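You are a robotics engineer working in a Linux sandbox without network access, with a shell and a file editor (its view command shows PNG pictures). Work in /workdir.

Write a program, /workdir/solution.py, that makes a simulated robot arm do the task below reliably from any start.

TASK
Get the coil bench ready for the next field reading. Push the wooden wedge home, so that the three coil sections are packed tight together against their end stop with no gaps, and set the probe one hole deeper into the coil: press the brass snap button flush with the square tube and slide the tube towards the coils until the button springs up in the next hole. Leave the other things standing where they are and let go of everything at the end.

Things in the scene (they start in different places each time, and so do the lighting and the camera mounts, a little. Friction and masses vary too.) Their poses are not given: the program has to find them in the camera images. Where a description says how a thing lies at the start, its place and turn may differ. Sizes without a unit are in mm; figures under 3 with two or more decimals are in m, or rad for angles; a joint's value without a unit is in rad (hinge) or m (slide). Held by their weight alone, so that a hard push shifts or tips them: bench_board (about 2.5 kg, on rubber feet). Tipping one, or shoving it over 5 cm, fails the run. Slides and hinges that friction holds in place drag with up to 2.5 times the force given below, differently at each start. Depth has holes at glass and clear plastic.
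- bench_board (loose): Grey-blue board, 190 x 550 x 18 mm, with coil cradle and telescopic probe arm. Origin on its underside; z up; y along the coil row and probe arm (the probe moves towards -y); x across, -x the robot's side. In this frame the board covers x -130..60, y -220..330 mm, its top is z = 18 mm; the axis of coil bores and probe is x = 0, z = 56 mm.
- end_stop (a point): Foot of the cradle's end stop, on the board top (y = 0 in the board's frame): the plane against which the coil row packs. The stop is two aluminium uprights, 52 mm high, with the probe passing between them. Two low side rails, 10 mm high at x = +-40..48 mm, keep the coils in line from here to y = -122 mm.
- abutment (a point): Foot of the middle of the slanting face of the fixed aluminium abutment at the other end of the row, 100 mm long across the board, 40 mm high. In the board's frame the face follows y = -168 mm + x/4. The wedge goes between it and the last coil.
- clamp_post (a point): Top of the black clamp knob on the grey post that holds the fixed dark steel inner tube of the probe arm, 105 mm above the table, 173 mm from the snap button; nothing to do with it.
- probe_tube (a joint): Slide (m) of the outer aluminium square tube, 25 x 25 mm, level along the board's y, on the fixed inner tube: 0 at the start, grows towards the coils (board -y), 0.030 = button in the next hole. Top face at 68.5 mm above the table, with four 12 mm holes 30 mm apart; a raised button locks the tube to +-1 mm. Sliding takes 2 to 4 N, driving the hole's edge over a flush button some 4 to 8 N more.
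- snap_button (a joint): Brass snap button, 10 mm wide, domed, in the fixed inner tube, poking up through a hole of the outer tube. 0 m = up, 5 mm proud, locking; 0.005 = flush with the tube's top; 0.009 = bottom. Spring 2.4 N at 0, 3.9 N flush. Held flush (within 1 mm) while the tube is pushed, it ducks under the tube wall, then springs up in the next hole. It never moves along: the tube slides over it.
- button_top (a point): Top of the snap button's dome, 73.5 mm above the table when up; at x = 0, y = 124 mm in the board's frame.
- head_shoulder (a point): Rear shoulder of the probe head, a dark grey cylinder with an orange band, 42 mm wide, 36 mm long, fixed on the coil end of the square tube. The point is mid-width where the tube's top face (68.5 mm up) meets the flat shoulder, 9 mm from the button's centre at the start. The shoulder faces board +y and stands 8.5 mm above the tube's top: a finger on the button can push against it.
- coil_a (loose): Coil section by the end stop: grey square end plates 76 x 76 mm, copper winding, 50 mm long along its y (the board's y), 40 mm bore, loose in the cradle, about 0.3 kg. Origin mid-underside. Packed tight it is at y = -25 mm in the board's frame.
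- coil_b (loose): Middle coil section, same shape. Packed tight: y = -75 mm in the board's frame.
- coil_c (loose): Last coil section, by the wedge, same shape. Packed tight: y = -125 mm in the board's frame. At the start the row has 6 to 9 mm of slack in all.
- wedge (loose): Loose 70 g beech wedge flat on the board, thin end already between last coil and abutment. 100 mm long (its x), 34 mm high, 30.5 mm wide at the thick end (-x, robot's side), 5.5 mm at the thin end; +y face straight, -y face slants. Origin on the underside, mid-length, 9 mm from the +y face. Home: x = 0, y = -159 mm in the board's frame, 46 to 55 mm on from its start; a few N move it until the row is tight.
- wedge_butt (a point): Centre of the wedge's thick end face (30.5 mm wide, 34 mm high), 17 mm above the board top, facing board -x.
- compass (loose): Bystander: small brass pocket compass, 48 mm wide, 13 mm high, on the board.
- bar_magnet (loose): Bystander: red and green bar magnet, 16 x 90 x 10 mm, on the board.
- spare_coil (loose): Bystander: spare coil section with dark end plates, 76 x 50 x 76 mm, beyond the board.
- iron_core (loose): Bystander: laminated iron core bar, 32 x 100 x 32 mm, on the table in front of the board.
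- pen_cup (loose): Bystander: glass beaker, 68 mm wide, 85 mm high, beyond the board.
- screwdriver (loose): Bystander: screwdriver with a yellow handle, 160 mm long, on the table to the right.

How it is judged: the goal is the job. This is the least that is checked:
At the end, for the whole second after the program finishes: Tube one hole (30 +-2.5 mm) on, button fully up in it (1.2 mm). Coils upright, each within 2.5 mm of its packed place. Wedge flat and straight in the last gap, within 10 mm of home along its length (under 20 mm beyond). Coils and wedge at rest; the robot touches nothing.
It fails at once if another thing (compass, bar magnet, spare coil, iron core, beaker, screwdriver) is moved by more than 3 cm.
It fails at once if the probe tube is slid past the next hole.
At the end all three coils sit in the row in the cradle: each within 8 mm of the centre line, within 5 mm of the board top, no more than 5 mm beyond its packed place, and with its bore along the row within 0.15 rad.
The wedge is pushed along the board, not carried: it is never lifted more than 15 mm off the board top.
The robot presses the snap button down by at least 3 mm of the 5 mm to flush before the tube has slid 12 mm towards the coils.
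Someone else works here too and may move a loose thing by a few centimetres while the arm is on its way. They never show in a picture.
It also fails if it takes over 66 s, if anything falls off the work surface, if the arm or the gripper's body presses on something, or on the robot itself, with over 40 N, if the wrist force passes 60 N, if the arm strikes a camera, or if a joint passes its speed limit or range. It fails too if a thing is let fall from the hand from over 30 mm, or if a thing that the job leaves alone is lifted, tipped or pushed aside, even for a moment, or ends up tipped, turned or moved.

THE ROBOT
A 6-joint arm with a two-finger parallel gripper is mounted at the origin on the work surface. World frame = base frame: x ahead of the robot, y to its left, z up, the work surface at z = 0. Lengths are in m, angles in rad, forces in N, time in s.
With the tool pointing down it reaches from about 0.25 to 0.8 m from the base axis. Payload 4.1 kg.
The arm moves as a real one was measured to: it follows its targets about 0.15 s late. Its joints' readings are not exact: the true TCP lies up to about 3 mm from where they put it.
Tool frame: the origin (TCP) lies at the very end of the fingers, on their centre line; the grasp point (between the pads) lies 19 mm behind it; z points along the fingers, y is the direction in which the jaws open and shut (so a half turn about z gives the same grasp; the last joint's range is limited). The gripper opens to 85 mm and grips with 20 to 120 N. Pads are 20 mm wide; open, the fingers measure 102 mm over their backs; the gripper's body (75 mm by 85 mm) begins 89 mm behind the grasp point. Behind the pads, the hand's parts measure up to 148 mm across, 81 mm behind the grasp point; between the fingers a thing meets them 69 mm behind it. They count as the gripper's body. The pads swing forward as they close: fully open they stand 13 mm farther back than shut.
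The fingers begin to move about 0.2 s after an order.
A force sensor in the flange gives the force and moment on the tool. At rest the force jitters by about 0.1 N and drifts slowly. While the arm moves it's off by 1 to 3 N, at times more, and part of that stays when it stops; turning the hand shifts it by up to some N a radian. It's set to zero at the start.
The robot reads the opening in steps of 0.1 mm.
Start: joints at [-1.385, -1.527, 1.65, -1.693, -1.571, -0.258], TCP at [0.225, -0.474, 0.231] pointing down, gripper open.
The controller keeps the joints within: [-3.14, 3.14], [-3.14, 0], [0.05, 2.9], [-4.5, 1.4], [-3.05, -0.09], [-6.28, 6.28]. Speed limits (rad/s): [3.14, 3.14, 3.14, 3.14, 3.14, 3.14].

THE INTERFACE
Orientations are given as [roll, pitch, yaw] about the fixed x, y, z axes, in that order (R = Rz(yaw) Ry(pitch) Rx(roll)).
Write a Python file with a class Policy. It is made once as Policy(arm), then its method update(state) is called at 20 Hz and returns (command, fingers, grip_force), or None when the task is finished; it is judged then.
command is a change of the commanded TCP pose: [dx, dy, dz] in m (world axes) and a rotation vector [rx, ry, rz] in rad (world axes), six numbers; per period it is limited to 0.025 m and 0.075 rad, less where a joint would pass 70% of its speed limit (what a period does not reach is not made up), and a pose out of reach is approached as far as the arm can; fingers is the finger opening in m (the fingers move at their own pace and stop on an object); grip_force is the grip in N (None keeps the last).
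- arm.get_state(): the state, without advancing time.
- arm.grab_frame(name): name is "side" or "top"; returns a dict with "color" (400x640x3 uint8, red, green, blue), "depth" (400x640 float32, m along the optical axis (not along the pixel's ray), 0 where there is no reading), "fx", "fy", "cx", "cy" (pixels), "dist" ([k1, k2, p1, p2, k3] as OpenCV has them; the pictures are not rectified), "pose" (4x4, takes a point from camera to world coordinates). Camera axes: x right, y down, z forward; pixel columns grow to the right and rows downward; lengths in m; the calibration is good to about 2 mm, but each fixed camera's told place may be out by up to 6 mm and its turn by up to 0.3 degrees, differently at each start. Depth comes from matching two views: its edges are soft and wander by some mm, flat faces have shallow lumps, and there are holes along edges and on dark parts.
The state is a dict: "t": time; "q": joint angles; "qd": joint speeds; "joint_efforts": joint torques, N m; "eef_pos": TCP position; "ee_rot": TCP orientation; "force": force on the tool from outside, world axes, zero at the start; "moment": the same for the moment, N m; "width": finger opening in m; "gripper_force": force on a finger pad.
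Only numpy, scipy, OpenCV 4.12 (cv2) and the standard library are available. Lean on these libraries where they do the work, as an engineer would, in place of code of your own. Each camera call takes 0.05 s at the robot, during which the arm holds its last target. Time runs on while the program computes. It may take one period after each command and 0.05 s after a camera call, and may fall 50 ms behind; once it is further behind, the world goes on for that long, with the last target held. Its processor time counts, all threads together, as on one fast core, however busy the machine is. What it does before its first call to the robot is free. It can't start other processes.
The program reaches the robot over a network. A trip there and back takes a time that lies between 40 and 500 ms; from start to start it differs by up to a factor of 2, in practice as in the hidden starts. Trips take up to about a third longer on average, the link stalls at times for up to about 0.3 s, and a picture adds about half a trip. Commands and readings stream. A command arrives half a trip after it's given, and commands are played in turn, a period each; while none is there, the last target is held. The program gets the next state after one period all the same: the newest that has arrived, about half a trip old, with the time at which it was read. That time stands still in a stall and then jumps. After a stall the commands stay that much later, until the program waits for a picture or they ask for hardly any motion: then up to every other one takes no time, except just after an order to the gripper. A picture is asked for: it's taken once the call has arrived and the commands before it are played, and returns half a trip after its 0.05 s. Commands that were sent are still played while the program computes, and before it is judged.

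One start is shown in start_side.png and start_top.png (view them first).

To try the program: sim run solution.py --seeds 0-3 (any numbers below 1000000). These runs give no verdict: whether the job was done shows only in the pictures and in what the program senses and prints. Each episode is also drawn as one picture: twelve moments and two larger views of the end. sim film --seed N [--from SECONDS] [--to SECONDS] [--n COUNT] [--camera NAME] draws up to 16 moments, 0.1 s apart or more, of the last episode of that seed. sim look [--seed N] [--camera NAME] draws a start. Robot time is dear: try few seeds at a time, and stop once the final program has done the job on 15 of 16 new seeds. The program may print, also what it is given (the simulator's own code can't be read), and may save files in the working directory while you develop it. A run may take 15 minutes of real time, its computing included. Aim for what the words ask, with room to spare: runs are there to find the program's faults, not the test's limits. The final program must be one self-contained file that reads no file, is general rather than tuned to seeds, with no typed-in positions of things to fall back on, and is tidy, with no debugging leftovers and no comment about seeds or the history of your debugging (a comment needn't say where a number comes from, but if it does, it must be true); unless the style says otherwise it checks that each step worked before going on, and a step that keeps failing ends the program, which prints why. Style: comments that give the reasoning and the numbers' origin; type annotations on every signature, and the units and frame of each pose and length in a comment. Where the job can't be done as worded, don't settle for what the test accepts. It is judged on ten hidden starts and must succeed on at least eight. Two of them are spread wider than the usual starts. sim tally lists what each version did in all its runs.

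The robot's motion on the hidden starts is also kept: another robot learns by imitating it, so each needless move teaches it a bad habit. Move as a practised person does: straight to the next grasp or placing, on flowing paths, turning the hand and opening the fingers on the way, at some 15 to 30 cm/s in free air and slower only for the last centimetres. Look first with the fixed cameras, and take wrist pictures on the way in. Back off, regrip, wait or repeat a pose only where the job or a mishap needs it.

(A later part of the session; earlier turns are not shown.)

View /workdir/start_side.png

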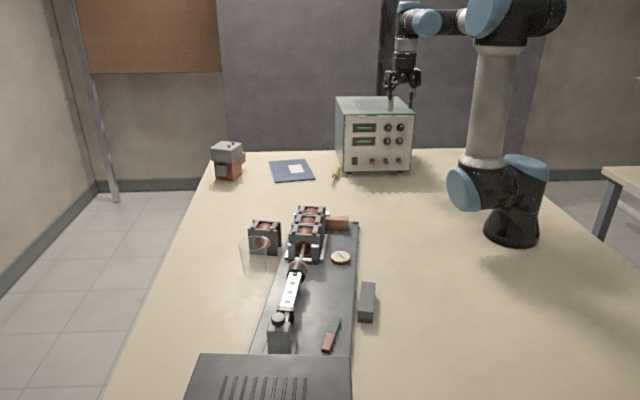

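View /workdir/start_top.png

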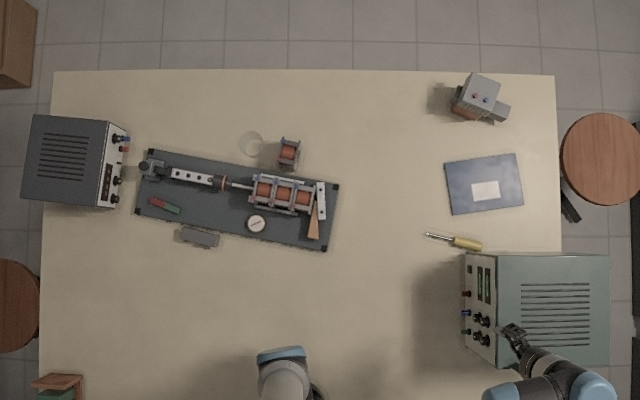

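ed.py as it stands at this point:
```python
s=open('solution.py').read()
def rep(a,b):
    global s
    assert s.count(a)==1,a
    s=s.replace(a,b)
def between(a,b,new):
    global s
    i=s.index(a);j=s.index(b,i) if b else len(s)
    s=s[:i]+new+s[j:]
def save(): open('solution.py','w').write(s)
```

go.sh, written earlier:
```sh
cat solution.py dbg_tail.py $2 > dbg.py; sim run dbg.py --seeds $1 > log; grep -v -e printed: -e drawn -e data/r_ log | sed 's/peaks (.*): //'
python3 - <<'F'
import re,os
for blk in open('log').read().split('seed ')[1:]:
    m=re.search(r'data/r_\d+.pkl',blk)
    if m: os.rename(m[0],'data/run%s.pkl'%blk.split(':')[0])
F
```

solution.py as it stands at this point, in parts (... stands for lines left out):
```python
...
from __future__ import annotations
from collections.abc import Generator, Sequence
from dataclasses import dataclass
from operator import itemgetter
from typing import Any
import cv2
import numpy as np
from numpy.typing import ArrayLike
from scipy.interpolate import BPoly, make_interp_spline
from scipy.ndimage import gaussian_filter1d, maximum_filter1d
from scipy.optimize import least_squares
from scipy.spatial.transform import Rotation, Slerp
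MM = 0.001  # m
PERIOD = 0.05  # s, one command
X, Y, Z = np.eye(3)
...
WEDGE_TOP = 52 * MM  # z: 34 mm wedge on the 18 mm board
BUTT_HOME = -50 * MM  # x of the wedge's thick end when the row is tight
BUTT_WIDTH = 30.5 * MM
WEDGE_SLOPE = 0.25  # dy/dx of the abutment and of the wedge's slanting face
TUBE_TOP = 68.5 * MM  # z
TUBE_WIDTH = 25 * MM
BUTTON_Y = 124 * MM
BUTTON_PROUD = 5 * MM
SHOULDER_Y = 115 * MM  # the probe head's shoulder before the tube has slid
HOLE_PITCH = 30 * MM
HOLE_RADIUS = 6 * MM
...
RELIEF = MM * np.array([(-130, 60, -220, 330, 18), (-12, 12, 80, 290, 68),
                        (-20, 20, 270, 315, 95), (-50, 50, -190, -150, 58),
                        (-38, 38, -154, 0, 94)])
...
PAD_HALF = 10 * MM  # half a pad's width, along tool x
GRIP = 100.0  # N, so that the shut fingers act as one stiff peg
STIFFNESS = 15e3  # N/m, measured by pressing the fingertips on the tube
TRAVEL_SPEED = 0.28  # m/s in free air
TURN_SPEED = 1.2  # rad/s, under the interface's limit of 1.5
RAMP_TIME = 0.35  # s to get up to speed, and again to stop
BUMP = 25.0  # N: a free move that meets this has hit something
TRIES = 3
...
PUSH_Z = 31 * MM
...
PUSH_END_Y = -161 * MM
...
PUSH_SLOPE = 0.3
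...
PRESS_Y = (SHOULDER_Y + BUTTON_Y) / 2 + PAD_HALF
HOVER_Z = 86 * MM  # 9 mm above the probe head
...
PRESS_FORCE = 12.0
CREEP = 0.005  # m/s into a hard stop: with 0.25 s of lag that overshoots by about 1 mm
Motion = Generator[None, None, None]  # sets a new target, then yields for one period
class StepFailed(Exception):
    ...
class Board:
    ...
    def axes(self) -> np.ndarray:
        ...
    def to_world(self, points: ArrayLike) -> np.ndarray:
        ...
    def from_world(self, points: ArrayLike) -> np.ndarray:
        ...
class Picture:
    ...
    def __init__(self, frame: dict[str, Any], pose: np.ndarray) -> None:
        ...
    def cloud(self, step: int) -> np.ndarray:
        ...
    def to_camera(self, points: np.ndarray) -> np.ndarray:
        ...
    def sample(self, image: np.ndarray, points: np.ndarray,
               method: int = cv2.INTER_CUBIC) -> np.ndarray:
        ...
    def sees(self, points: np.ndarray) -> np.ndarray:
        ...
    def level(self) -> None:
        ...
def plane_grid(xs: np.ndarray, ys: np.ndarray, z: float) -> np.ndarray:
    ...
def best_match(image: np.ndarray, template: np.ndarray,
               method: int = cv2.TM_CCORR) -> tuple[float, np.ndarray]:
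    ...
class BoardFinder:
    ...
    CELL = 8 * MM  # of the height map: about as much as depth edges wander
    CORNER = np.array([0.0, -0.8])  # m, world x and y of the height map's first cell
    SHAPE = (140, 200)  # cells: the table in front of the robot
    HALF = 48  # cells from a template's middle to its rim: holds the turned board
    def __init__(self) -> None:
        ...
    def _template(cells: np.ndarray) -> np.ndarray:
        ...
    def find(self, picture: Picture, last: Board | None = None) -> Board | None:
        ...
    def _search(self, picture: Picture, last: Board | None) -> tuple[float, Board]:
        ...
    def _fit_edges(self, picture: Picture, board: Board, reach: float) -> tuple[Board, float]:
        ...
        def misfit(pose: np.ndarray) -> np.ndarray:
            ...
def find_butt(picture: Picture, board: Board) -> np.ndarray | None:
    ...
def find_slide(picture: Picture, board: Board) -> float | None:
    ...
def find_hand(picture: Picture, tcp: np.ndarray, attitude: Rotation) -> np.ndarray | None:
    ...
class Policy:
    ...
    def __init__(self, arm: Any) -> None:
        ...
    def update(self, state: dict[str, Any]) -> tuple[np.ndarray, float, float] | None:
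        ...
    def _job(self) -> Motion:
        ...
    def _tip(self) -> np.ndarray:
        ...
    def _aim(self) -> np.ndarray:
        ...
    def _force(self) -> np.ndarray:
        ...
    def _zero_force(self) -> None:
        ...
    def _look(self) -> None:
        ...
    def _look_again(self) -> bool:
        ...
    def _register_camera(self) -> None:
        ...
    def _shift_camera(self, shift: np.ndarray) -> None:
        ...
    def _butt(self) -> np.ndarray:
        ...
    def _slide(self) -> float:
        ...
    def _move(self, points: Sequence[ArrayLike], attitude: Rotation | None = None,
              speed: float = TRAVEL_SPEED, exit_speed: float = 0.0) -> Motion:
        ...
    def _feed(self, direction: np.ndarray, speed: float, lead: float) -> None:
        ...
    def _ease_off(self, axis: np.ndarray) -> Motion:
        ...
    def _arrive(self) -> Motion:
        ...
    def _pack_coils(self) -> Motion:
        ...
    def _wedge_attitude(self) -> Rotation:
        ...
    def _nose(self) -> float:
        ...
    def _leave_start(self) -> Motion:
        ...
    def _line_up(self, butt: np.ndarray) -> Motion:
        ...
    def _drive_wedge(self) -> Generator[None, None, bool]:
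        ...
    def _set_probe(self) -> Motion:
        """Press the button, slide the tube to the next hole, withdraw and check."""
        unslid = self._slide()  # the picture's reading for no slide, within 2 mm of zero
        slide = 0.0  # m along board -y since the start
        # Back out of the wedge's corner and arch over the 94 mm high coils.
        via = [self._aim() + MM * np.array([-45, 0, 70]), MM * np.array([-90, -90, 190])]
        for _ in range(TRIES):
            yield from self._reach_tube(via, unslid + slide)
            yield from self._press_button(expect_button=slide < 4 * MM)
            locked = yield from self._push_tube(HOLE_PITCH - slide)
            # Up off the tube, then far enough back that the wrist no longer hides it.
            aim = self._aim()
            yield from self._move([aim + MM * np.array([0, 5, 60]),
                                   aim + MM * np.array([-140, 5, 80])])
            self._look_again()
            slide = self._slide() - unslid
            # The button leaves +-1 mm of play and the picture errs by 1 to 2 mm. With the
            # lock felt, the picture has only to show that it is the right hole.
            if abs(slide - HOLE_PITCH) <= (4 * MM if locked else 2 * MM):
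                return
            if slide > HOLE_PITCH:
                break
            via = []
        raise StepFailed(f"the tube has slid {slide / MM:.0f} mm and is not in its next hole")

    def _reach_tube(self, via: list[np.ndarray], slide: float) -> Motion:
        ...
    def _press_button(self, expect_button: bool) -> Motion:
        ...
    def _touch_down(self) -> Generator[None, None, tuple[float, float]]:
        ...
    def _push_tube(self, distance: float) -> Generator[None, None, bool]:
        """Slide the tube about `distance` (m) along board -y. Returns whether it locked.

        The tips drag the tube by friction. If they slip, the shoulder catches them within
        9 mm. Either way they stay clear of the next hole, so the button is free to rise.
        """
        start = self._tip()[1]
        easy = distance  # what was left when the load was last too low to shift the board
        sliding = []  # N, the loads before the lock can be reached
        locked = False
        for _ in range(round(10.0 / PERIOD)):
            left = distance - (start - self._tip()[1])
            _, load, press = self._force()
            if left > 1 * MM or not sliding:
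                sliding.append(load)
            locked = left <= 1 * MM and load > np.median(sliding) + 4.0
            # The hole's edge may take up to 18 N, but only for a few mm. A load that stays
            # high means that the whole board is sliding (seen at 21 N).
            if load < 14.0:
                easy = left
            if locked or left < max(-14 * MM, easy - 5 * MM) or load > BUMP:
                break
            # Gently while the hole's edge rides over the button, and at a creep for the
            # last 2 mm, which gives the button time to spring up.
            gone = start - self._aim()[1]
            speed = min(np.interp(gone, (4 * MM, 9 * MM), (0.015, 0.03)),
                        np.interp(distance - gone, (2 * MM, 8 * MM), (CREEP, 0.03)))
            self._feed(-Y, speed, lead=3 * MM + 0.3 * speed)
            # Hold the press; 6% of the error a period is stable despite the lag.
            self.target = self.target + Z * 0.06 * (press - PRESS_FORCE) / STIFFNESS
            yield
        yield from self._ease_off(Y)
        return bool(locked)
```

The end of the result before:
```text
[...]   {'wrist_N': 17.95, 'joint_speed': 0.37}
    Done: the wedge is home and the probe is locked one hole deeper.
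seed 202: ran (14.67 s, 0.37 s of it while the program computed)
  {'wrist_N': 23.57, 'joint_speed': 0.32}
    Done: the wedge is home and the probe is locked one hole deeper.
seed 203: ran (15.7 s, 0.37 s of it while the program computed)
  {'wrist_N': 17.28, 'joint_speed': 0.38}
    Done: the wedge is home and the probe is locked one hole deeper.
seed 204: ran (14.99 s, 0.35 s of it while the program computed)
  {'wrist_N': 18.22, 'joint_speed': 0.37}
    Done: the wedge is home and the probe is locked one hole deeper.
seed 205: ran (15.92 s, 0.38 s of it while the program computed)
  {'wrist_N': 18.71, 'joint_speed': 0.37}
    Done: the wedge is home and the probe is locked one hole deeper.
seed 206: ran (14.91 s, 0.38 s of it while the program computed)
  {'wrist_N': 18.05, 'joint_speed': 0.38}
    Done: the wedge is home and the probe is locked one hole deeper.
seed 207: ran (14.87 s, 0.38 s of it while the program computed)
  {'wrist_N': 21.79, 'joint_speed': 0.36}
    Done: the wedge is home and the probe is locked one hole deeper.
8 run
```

```bash
cd /workdir; cat > ver.py <<'E'
import pickle,sys
from solution import *
F=BoardFinder();O=[]
for sd in sys.argv[1:]:
    log,fr,side=pickle.load(open(f'data/run{sd}.pkl','rb'));pose=fr[-1][3]
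    a,b=Picture(fr[0][0],pose),Picture(fr[-1][0],pose);B=F.find(a)
    g=B.to_world(plane_grid(np.arange(-.14,-.05,.0005),np.arange(-.23,-.195,.0005),.018));g2=B.to_world(plane_grid(np.arange(.02,.075,.0005),np.arange(-.235,-.185,.0005),.018))
    w=np.eye(2,3,dtype=np.float32)
    try:w=cv2.findTransformECC(a.sample(a.grey,g2),b.sample(b.grey,g2),w,cv2.MOTION_TRANSLATION)[1]
    except:pass
    W=[l for l in log if '_drive_wedge' in l[0]];T=[l for l in log if '_push_tube' in l[0]];P=[l for l in log if '_press_button' in l[0]]
    tl=np.array([l[4][1] for l in T]);i=10+tl[10:].argmin()
    print(sd,'pics',len(fr),'retouch',any('_move' in l[0] for l in P),'board',(w[:,2]/2).round(1),'wedge x %.1f load %.1f->%.1f butt %.1f'%(W[-1][3][0]*1e3,-W[-6][4][0],-W[-1][4][0],find_butt(b,B)[0]*1e3),'| z %.1f tube med %.1f pk %.1f dip %.1f end %.1f travel %.1f slide %.1f'%(P[-1][3][2]*1e3,np.median(tl[15:25]),tl[:25].max(),tl[i],tl[-1],(T[0][3][1]-T[-1][3][1])*1e3,(find_slide(b,B)-find_slide(a,B))*1e3),'q2 %.2f'%max(l[1]['q'][2] for l in log))
    G=B.to_world(plane_grid(np.arange(.2,-.24,-.002)[:220],np.arange(.36,-.6,-.002),.02))
    df=np.dstack([a.sample(a.grey,G),b.sample(b.grey,G),b.sample(b.grey,G)])
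    c=b.sample(b.color,B.to_world(plane_grid(np.arange(.066,-.066,-.0006)[:220],np.arange(.24,-.22,-.0006),.08)))
    s=Picture(side,side['pose']);u=cv2.projectPoints(s.to_camera(B.to_world([[0,.11,.0685]])),np.zeros(3),np.zeros(3),s.matrix,s.dist)[0].ravel()
    z=cv2.resize(cv2.getRectSubPix(s.color,(55,55),tuple(u)),(220,220),interpolation=cv2.INTER_CUBIC)
    O.append(np.hstack([df,c*1.25,z]))
cv2.imwrite('pics/a.png',np.clip(np.vstack(O),0,255).astype(np.uint8)[...,::-1])
E
python3 ver.py 100 101 102 103 104 105; python3 ver.py 200 201 202 203 204 205 206 207
```

View /workdir/pics/a.png

```text
100 pics 5 retouch False board [ 0.8 -1.3] wedge x -57.7 load 7.3->11.4 butt -49.8 | z 69.9 tube med 7.9 pk 11.6 dip -0.4 end 11.7 travel 32.4 slide 32.0 q2 2.59
101 pics 5 retouch False board [0.1 0.4] wedge x -57.1 load 3.7->9.1 butt -48.8 | z 69.7 tube med 6.3 pk 9.8 dip -1.5 end 10.2 travel 32.1 slide 31.5 q2 2.52
102 pics 5 retouch False board [0.  0.3] wedge x -57.4 load 4.7->10.8 butt -49.0 | z 70.0 tube med 7.0 pk 11.1 dip -0.4 end 11.4 travel 32.2 slide 31.5 q2 2.28
103 pics 5 retouch False board [0.3 1.5] wedge x -56.3 load 5.6->9.4 butt -49.0 | z 69.9 tube med 5.9 pk 9.5 dip -1.3 end 10.5 travel 32.2 slide 31.0 q2 2.37
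104 pics 5 retouch False board [-0.   0.2] wedge x -56.0 load 2.9->10.8 butt -49.5 | z 70.0 tube med 7.9 pk 11.2 dip 0.2 end 12.5 travel 32.2 slide 31.5 q2 2.22
105 pics 5 retouch False board [-0.1  0.8] wedge x -56.4 load 4.4->9.3 butt -48.2 | z 69.7 tube med 5.7 pk 8.4 dip -1.5 end 10.2 travel 32.1 slide 31.0 q2 2.34
200 pics 5 retouch False board [-0.2 -0. ] wedge x -57.7 load 4.3->10.7 butt -49.2 | z 69.8 tube med 7.3 pk 10.9 dip 0.1 end 11.3 travel 32.0 slide 31.5 q2 2.34
201 pics 5 retouch False board [0.3 1.2] wedge x -56.5 load 4.9->8.5 butt -49.0 | z 69.8 tube med 6.6 pk 10.2 dip -0.3 end 10.6 travel 32.2 slide 31.5 q2 2.50
202 pics 5 retouch False board [-0.  0.] wedge x -57.9 load 5.6->9.4 butt -49.5 | z 69.7 tube med 7.6 pk 11.5 dip 0.9 end 12.2 travel 32.1 slide 32.0 q2 2.18
203 pics 5 retouch False board [0.3 1.3] wedge x -56.7 load 4.3->10.5 butt -50.8 | z 70.0 tube med 7.4 pk 11.0 dip -0.2 end 11.3 travel 32.3 slide 31.5 q2 2.39
204 pics 5 retouch False board [0. 0.] wedge x -56.2 load 5.8->9.0 butt -49.0 | z 70.0 tube med 8.3 pk 12.3 dip 0.7 end 11.6 travel 32.1 slide 31.5 q2 2.27
205 pics 5 retouch False board [-0.1  0.1] wedge x -56.3 load 5.3->10.0 butt -49.2 | z 69.9 tube med 7.4 pk 11.3 dip 0.3 end 11.1 travel 32.2 slide 31.5 q2 2.34
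206 pics 5 retouch False board [-0. -0.] wedge x -56.4 load 6.0->10.3 butt -50.5 | z 69.8 tube med 6.7 pk 11.3 dip -0.1 end 11.0 travel 32.1 slide 31.5 q2 2.40
207 pics 5 retouch False board [0.  0.1] wedge x -57.4 load 5.9->10.4 butt -49.0 | z 69.6 tube med 7.8 pk 12.0 dip 0.9 end 12.4 travel 32.2 slide 31.5 q2 2.45
```

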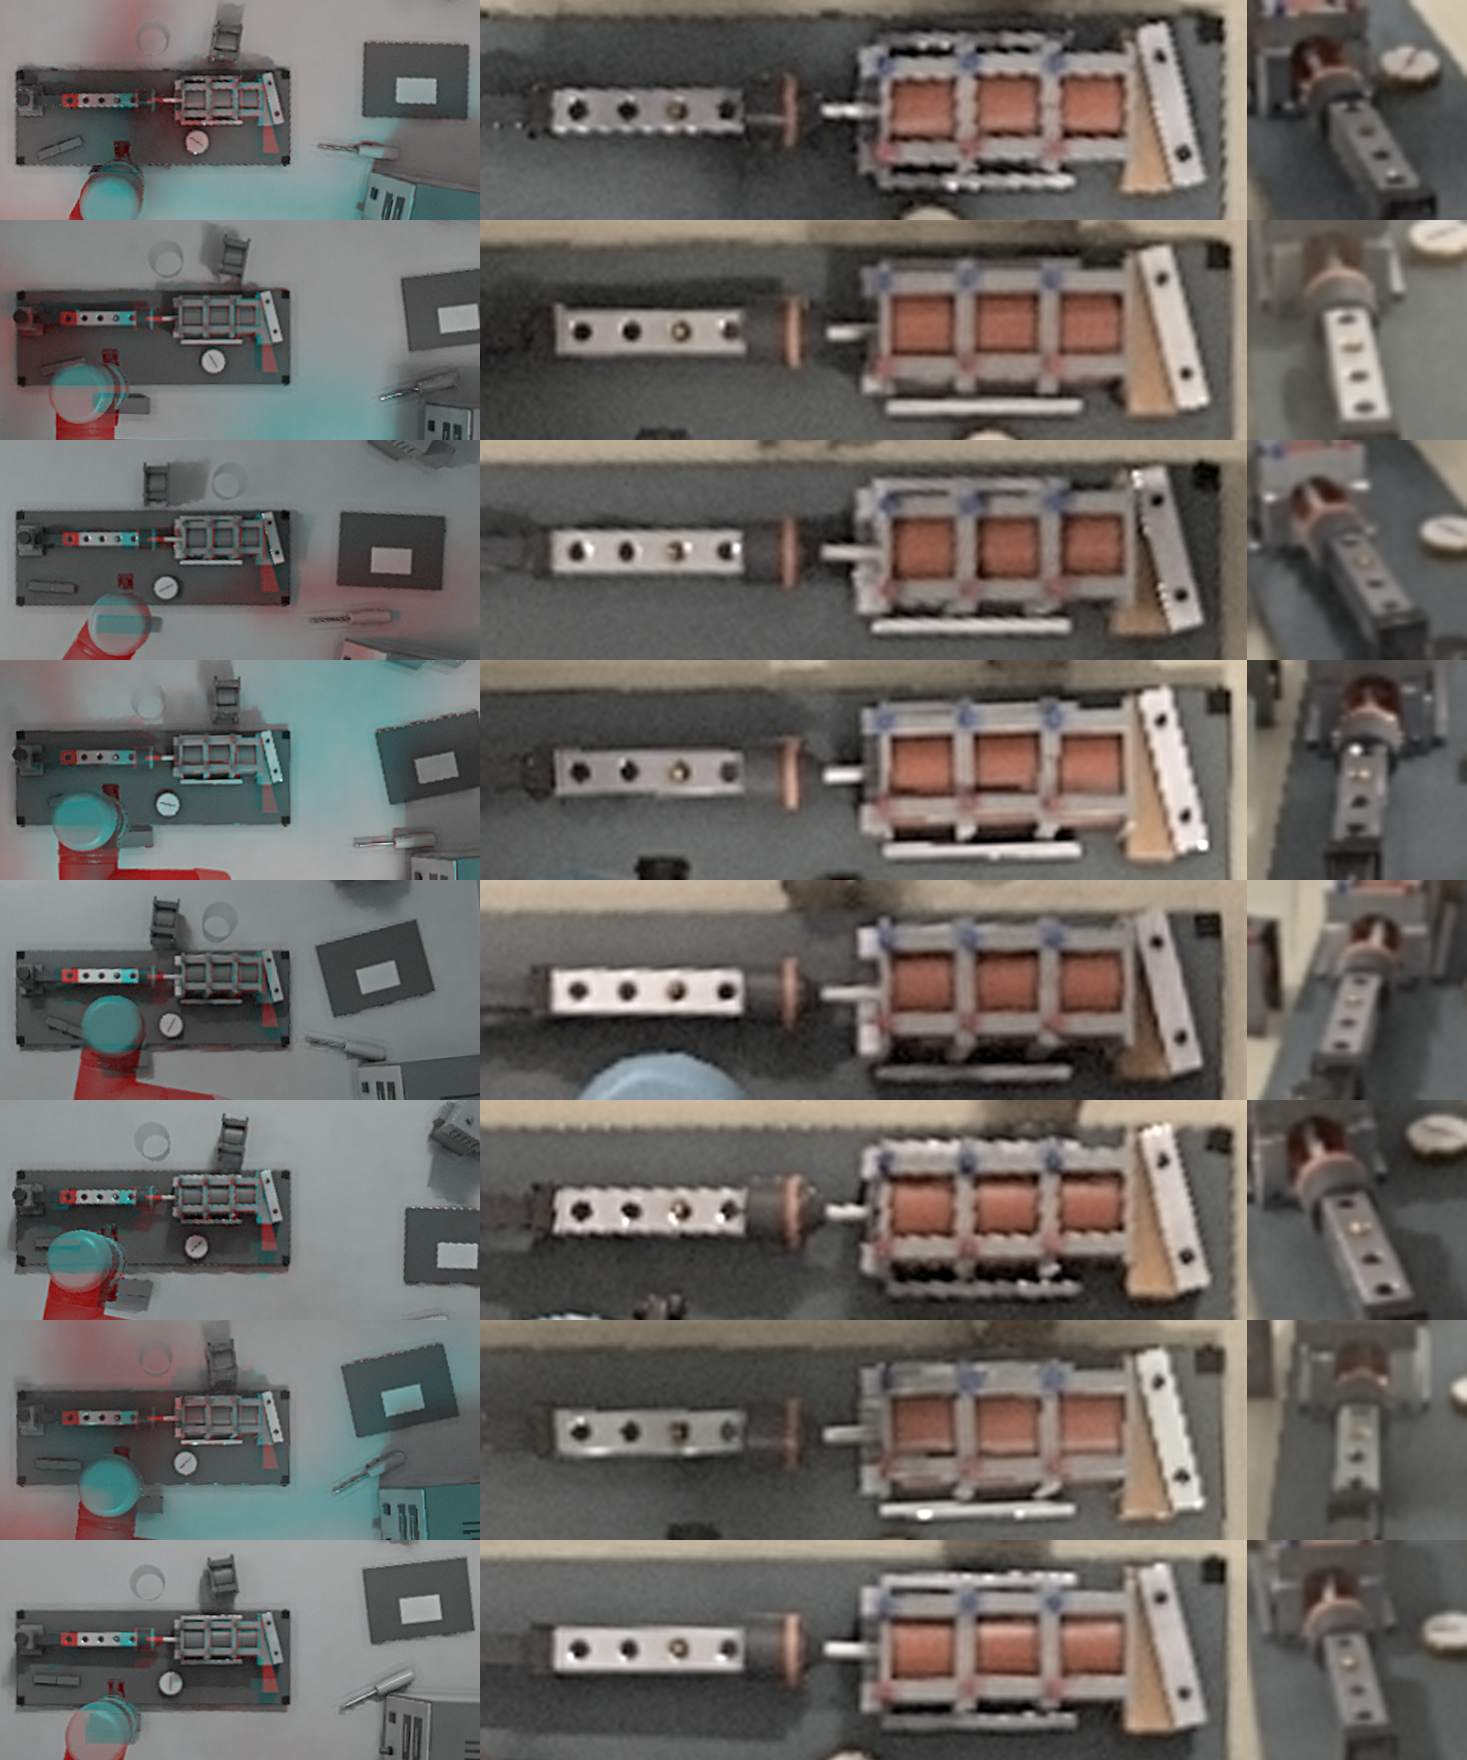

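```bash
cd /workdir; python3 - <<'E'
from ed import *
rep("within 2 mm of zero","within 3 mm of zero")
rep('''        yield from self._ease_off(Y)
''','''        yield from self._ease_off(Y)
        if locked:
            # The hole's edge now pinches the button. Relaxing by its 1 mm of play plus the
            # hand's own give leaves the button free in the middle of the hole.
            yield from self._move([self._aim() + 2.5 * MM * Y])
''')
save()
E
sh go.sh 300-303; python3 ver.py 300 301 302 303
```

```text
seed 300: ran (14.93 s, 0.38 s of it while the program computed)
  {'wrist_N': 18.07, 'joint_speed': 0.38}
    Done: the wedge is home and the probe is locked one hole deeper.
seed 301: ran (15.14 s, 0.38 s of it while the program computed)
  {'wrist_N': 19.05, 'joint_speed': 0.35}
    Done: the wedge is home and the probe is locked one hole deeper.
seed 302: ran (16.3 s, 0.4 s of it while the program computed)
  {'wrist_N': 15.7, 'joint_speed': 0.37}
    Done: the wedge is home and the probe is locked one hole deeper.
seed 303: ran (15.46 s, 0.39 s of it while the program computed)
  {'wrist_N': 20.37, 'joint_speed': 0.4}
    Done: the wedge is home and the probe is locked one hole deeper.
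4 run
300 pics 5 retouch False board [ 0.  -0.4] wedge x -58.2 load 5.4->9.3 butt -49.8 | z 69.8 tube med 6.6 pk 10.1 dip -0.6 end 0.2 travel 31.5 slide 30.5 q2 2.55
301 pics 5 retouch False board [0.  0.3] wedge x -57.2 load 2.6->10.7 butt -48.5 | z 69.9 tube med 6.9 pk 10.3 dip -1.1 end -0.1 travel 31.7 slide 30.5 q2 2.13
302 pics 5 retouch False board [0.  0.3] wedge x -55.7 load 4.7->8.3 butt -50.5 | z 70.1 tube med 6.8 pk 10.3 dip -0.8 end -0.7 travel 32.0 slide 29.5 q2 2.32
303 pics 5 retouch False board [0.1 0.2] wedge x -57.2 load 6.3->9.7 butt -49.0 | z 69.7 tube med 7.5 pk 11.8 dip -1.4 end -1.4 travel 31.6 slide 30.5 q2 2.55
```

```bash
cd /workdir; sh go.sh 304-311; python3 ver.py 304 305 306 307 308 309 310 311; sim run solution.py --seeds 312-315; cp $(ls -t pics/film_*_315.png | head -1) pics/last.png
```

View /workdir/pics/a.png

View /workdir/pics/last.png

```text
seed 304: ran (15.72 s, 0.36 s of it while the program computed)
  {'wrist_N': 17.24, 'joint_speed': 0.41}
    Done: the wedge is home and the probe is locked one hole deeper.
seed 305: ran (15.42 s, 0.37 s of it while the program computed)
  {'wrist_N': 17.16, 'joint_speed': 0.38}
    Done: the wedge is home and the probe is locked one hole deeper.
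seed 306: ran (15.62 s, 0.38 s of it while the program computed)
  {'wrist_N': 19.24, 'joint_speed': 0.38}
    Done: the wedge is home and the probe is locked one hole deeper.
seed 307: ran (16.31 s, 0.37 s of it while the program computed)
  {'wrist_N': 18.18, 'joint_speed': 0.36}
    Done: the wedge is home and the probe is locked one hole deeper.
seed 308: ran (16.03 s, 0.38 s of it while the program computed)
  {'wrist_N': 21.44, 'joint_speed': 0.38}
    Done: the wedge is home and the probe is locked one hole deeper.
seed 309: ran (15.53 s, 0.39 s of it while the program computed)
  {'wrist_N': 17.68, 'joint_speed': 0.35}
    Done: the wedge is home and the probe is locked one hole deeper.
seed 310: ran (15.61 s, 0.39 s of it while the program computed)
  {'wrist_N': 20.31, 'joint_speed': 0.36}
    Done: the wedge is home and the probe is locked one hole deeper.
seed 311: ran (14.87 s, 0.37 s of it while the program computed)
  {'wrist_N': 21.33, 'joint_speed': 0.34}
    Done: the wedge is home and the probe is locked one hole deeper.
8 run
304 pics 5 retouch False board [0.1 0.7] wedge x -57.3 load 3.8->9.7 butt -48.5 | z 69.8 tube med 5.7 pk 8.8 dip -2.2 end -0.1 travel 31.6 slide 29.5 q2 2.53
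305 pics 5 retouch False board [-0. -0.] wedge x -57.3 load 4.8->8.6 butt -49.2 | z 69.8 tube med 6.0 pk 9.6 dip -2.6 end 0.3 travel 31.5 slide 30.5 q2 2.50
306 pics 5 retouch False board [0. 0.] wedge x -57.1 load 4.8->8.9 butt -50.2 | z 69.7 tube med 7.6 pk 11.0 dip -0.9 end -0.1 travel 31.9 slide 29.5 q2 2.49
307 pics 5 retouch False board [0.1 0.3] wedge x -57.0 load 3.4->10.2 butt -49.2 | z 70.0 tube med 8.1 pk 11.8 dip -0.2 end -0.2 travel 32.1 slide 30.5 q2 2.25
308 pics 5 retouch False board [0.1 0.7] wedge x -57.4 load 4.4->9.4 butt -48.2 | z 69.6 tube med 8.2 pk 11.6 dip -1.2 end -1.2 travel 32.1 slide 30.0 q2 2.50
309 pics 5 retouch False board [-0.1  0.4] wedge x -56.2 load 4.0->8.9 butt -51.5 | z 70.0 tube med 5.5 pk 9.4 dip -1.9 end 2.1 travel 31.5 slide 30.5 q2 2.14
310 pics 5 retouch False board [0.6 2.4] wedge x -57.0 load 6.8->12.7 butt -49.8 | z 69.7 tube med 7.5 pk 11.5 dip -1.9 end -1.9 travel 31.6 slide 30.5 q2 2.64
311 pics 5 retouch False board [-0.1 -0. ] wedge x -58.4 load 5.8->10.2 butt -49.5 | z 69.7 tube med 6.0 pk 10.1 dip -0.9 end 5.8 travel 32.4 slide 30.5 q2 2.25
seed 312: ran (16.52 s, 0.33 s of it while the program computed)
  peaks (forces smoothed over 0.04 s; joint_speed as a share of its limit): {'wrist_N': 15.46, 'joint_speed': 0.41}
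  printed:
    Done: the wedge is home and the probe is locked one hole deeper.
seed 313: ran (14.82 s, 0.31 s of it while the program computed)
  peaks (forces smoothed over 0.04 s; joint_speed as a share of its limit): {'wrist_N': 20.22, 'joint_speed': 0.37}
  printed:
    Done: the wedge is home and the probe is locked one hole deeper.
seed 314: ran (15.27 s, 0.32 s of it while the program computed)
  peaks (forces smoothed over 0.04 s; joint_speed as a share of its limit): {'wrist_N': 16.91, 'joint_speed': 0.38}
  printed:
    Done: the wedge is home and the probe is locked one hole deeper.
seed 315: ran (15.09 s, 0.31 s of it while the program computed)
  peaks (forces smoothed over 0.04 s; joint_speed as a share of its limit): {'wrist_N': 17.38, 'joint_speed': 0.38}
  printed:
    Done: the wedge is home and the probe is locked one hole deeper.
seed 312 drawn, picture: /workdir/pics/film_63_312.png
seed 313 drawn, picture: /workdir/pics/film_63_313.png
seed 314 drawn, picture: /workdir/pics/film_63_314.png
seed 315 drawn, picture: /workdir/pics/film_63_315.png
4 run
```

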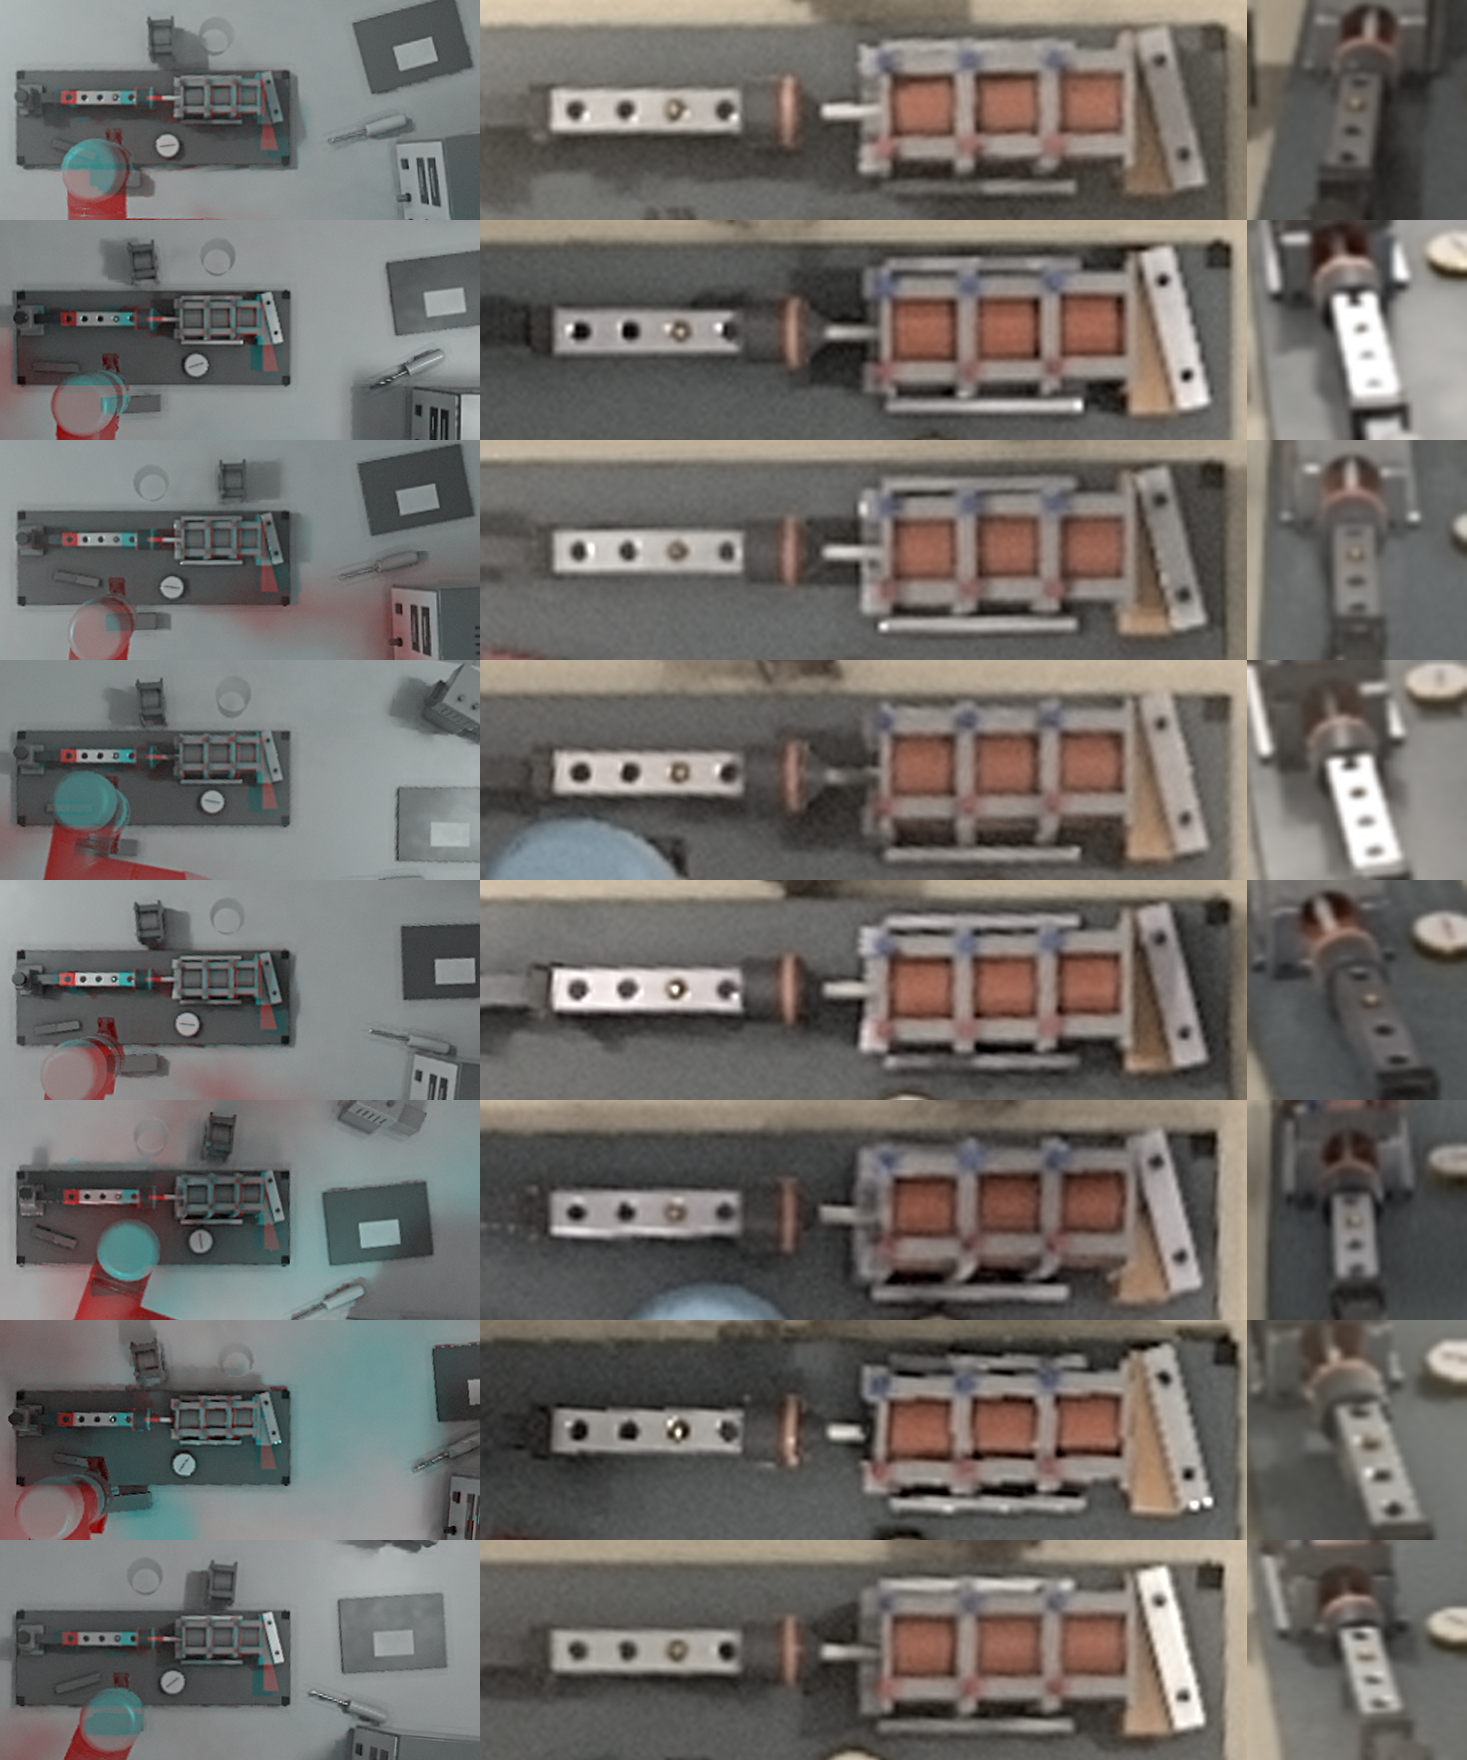

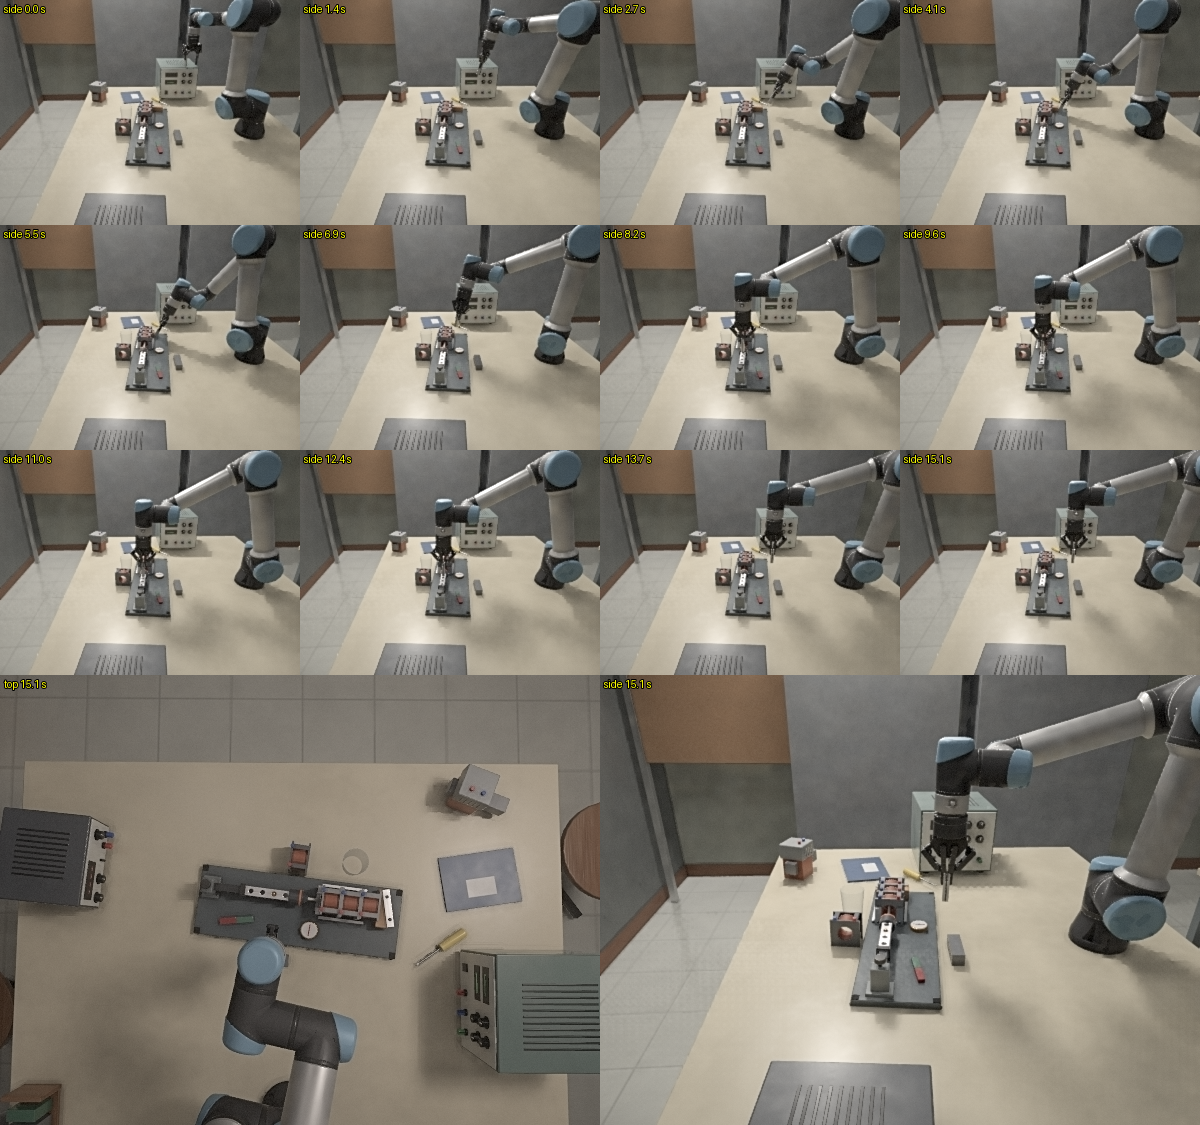

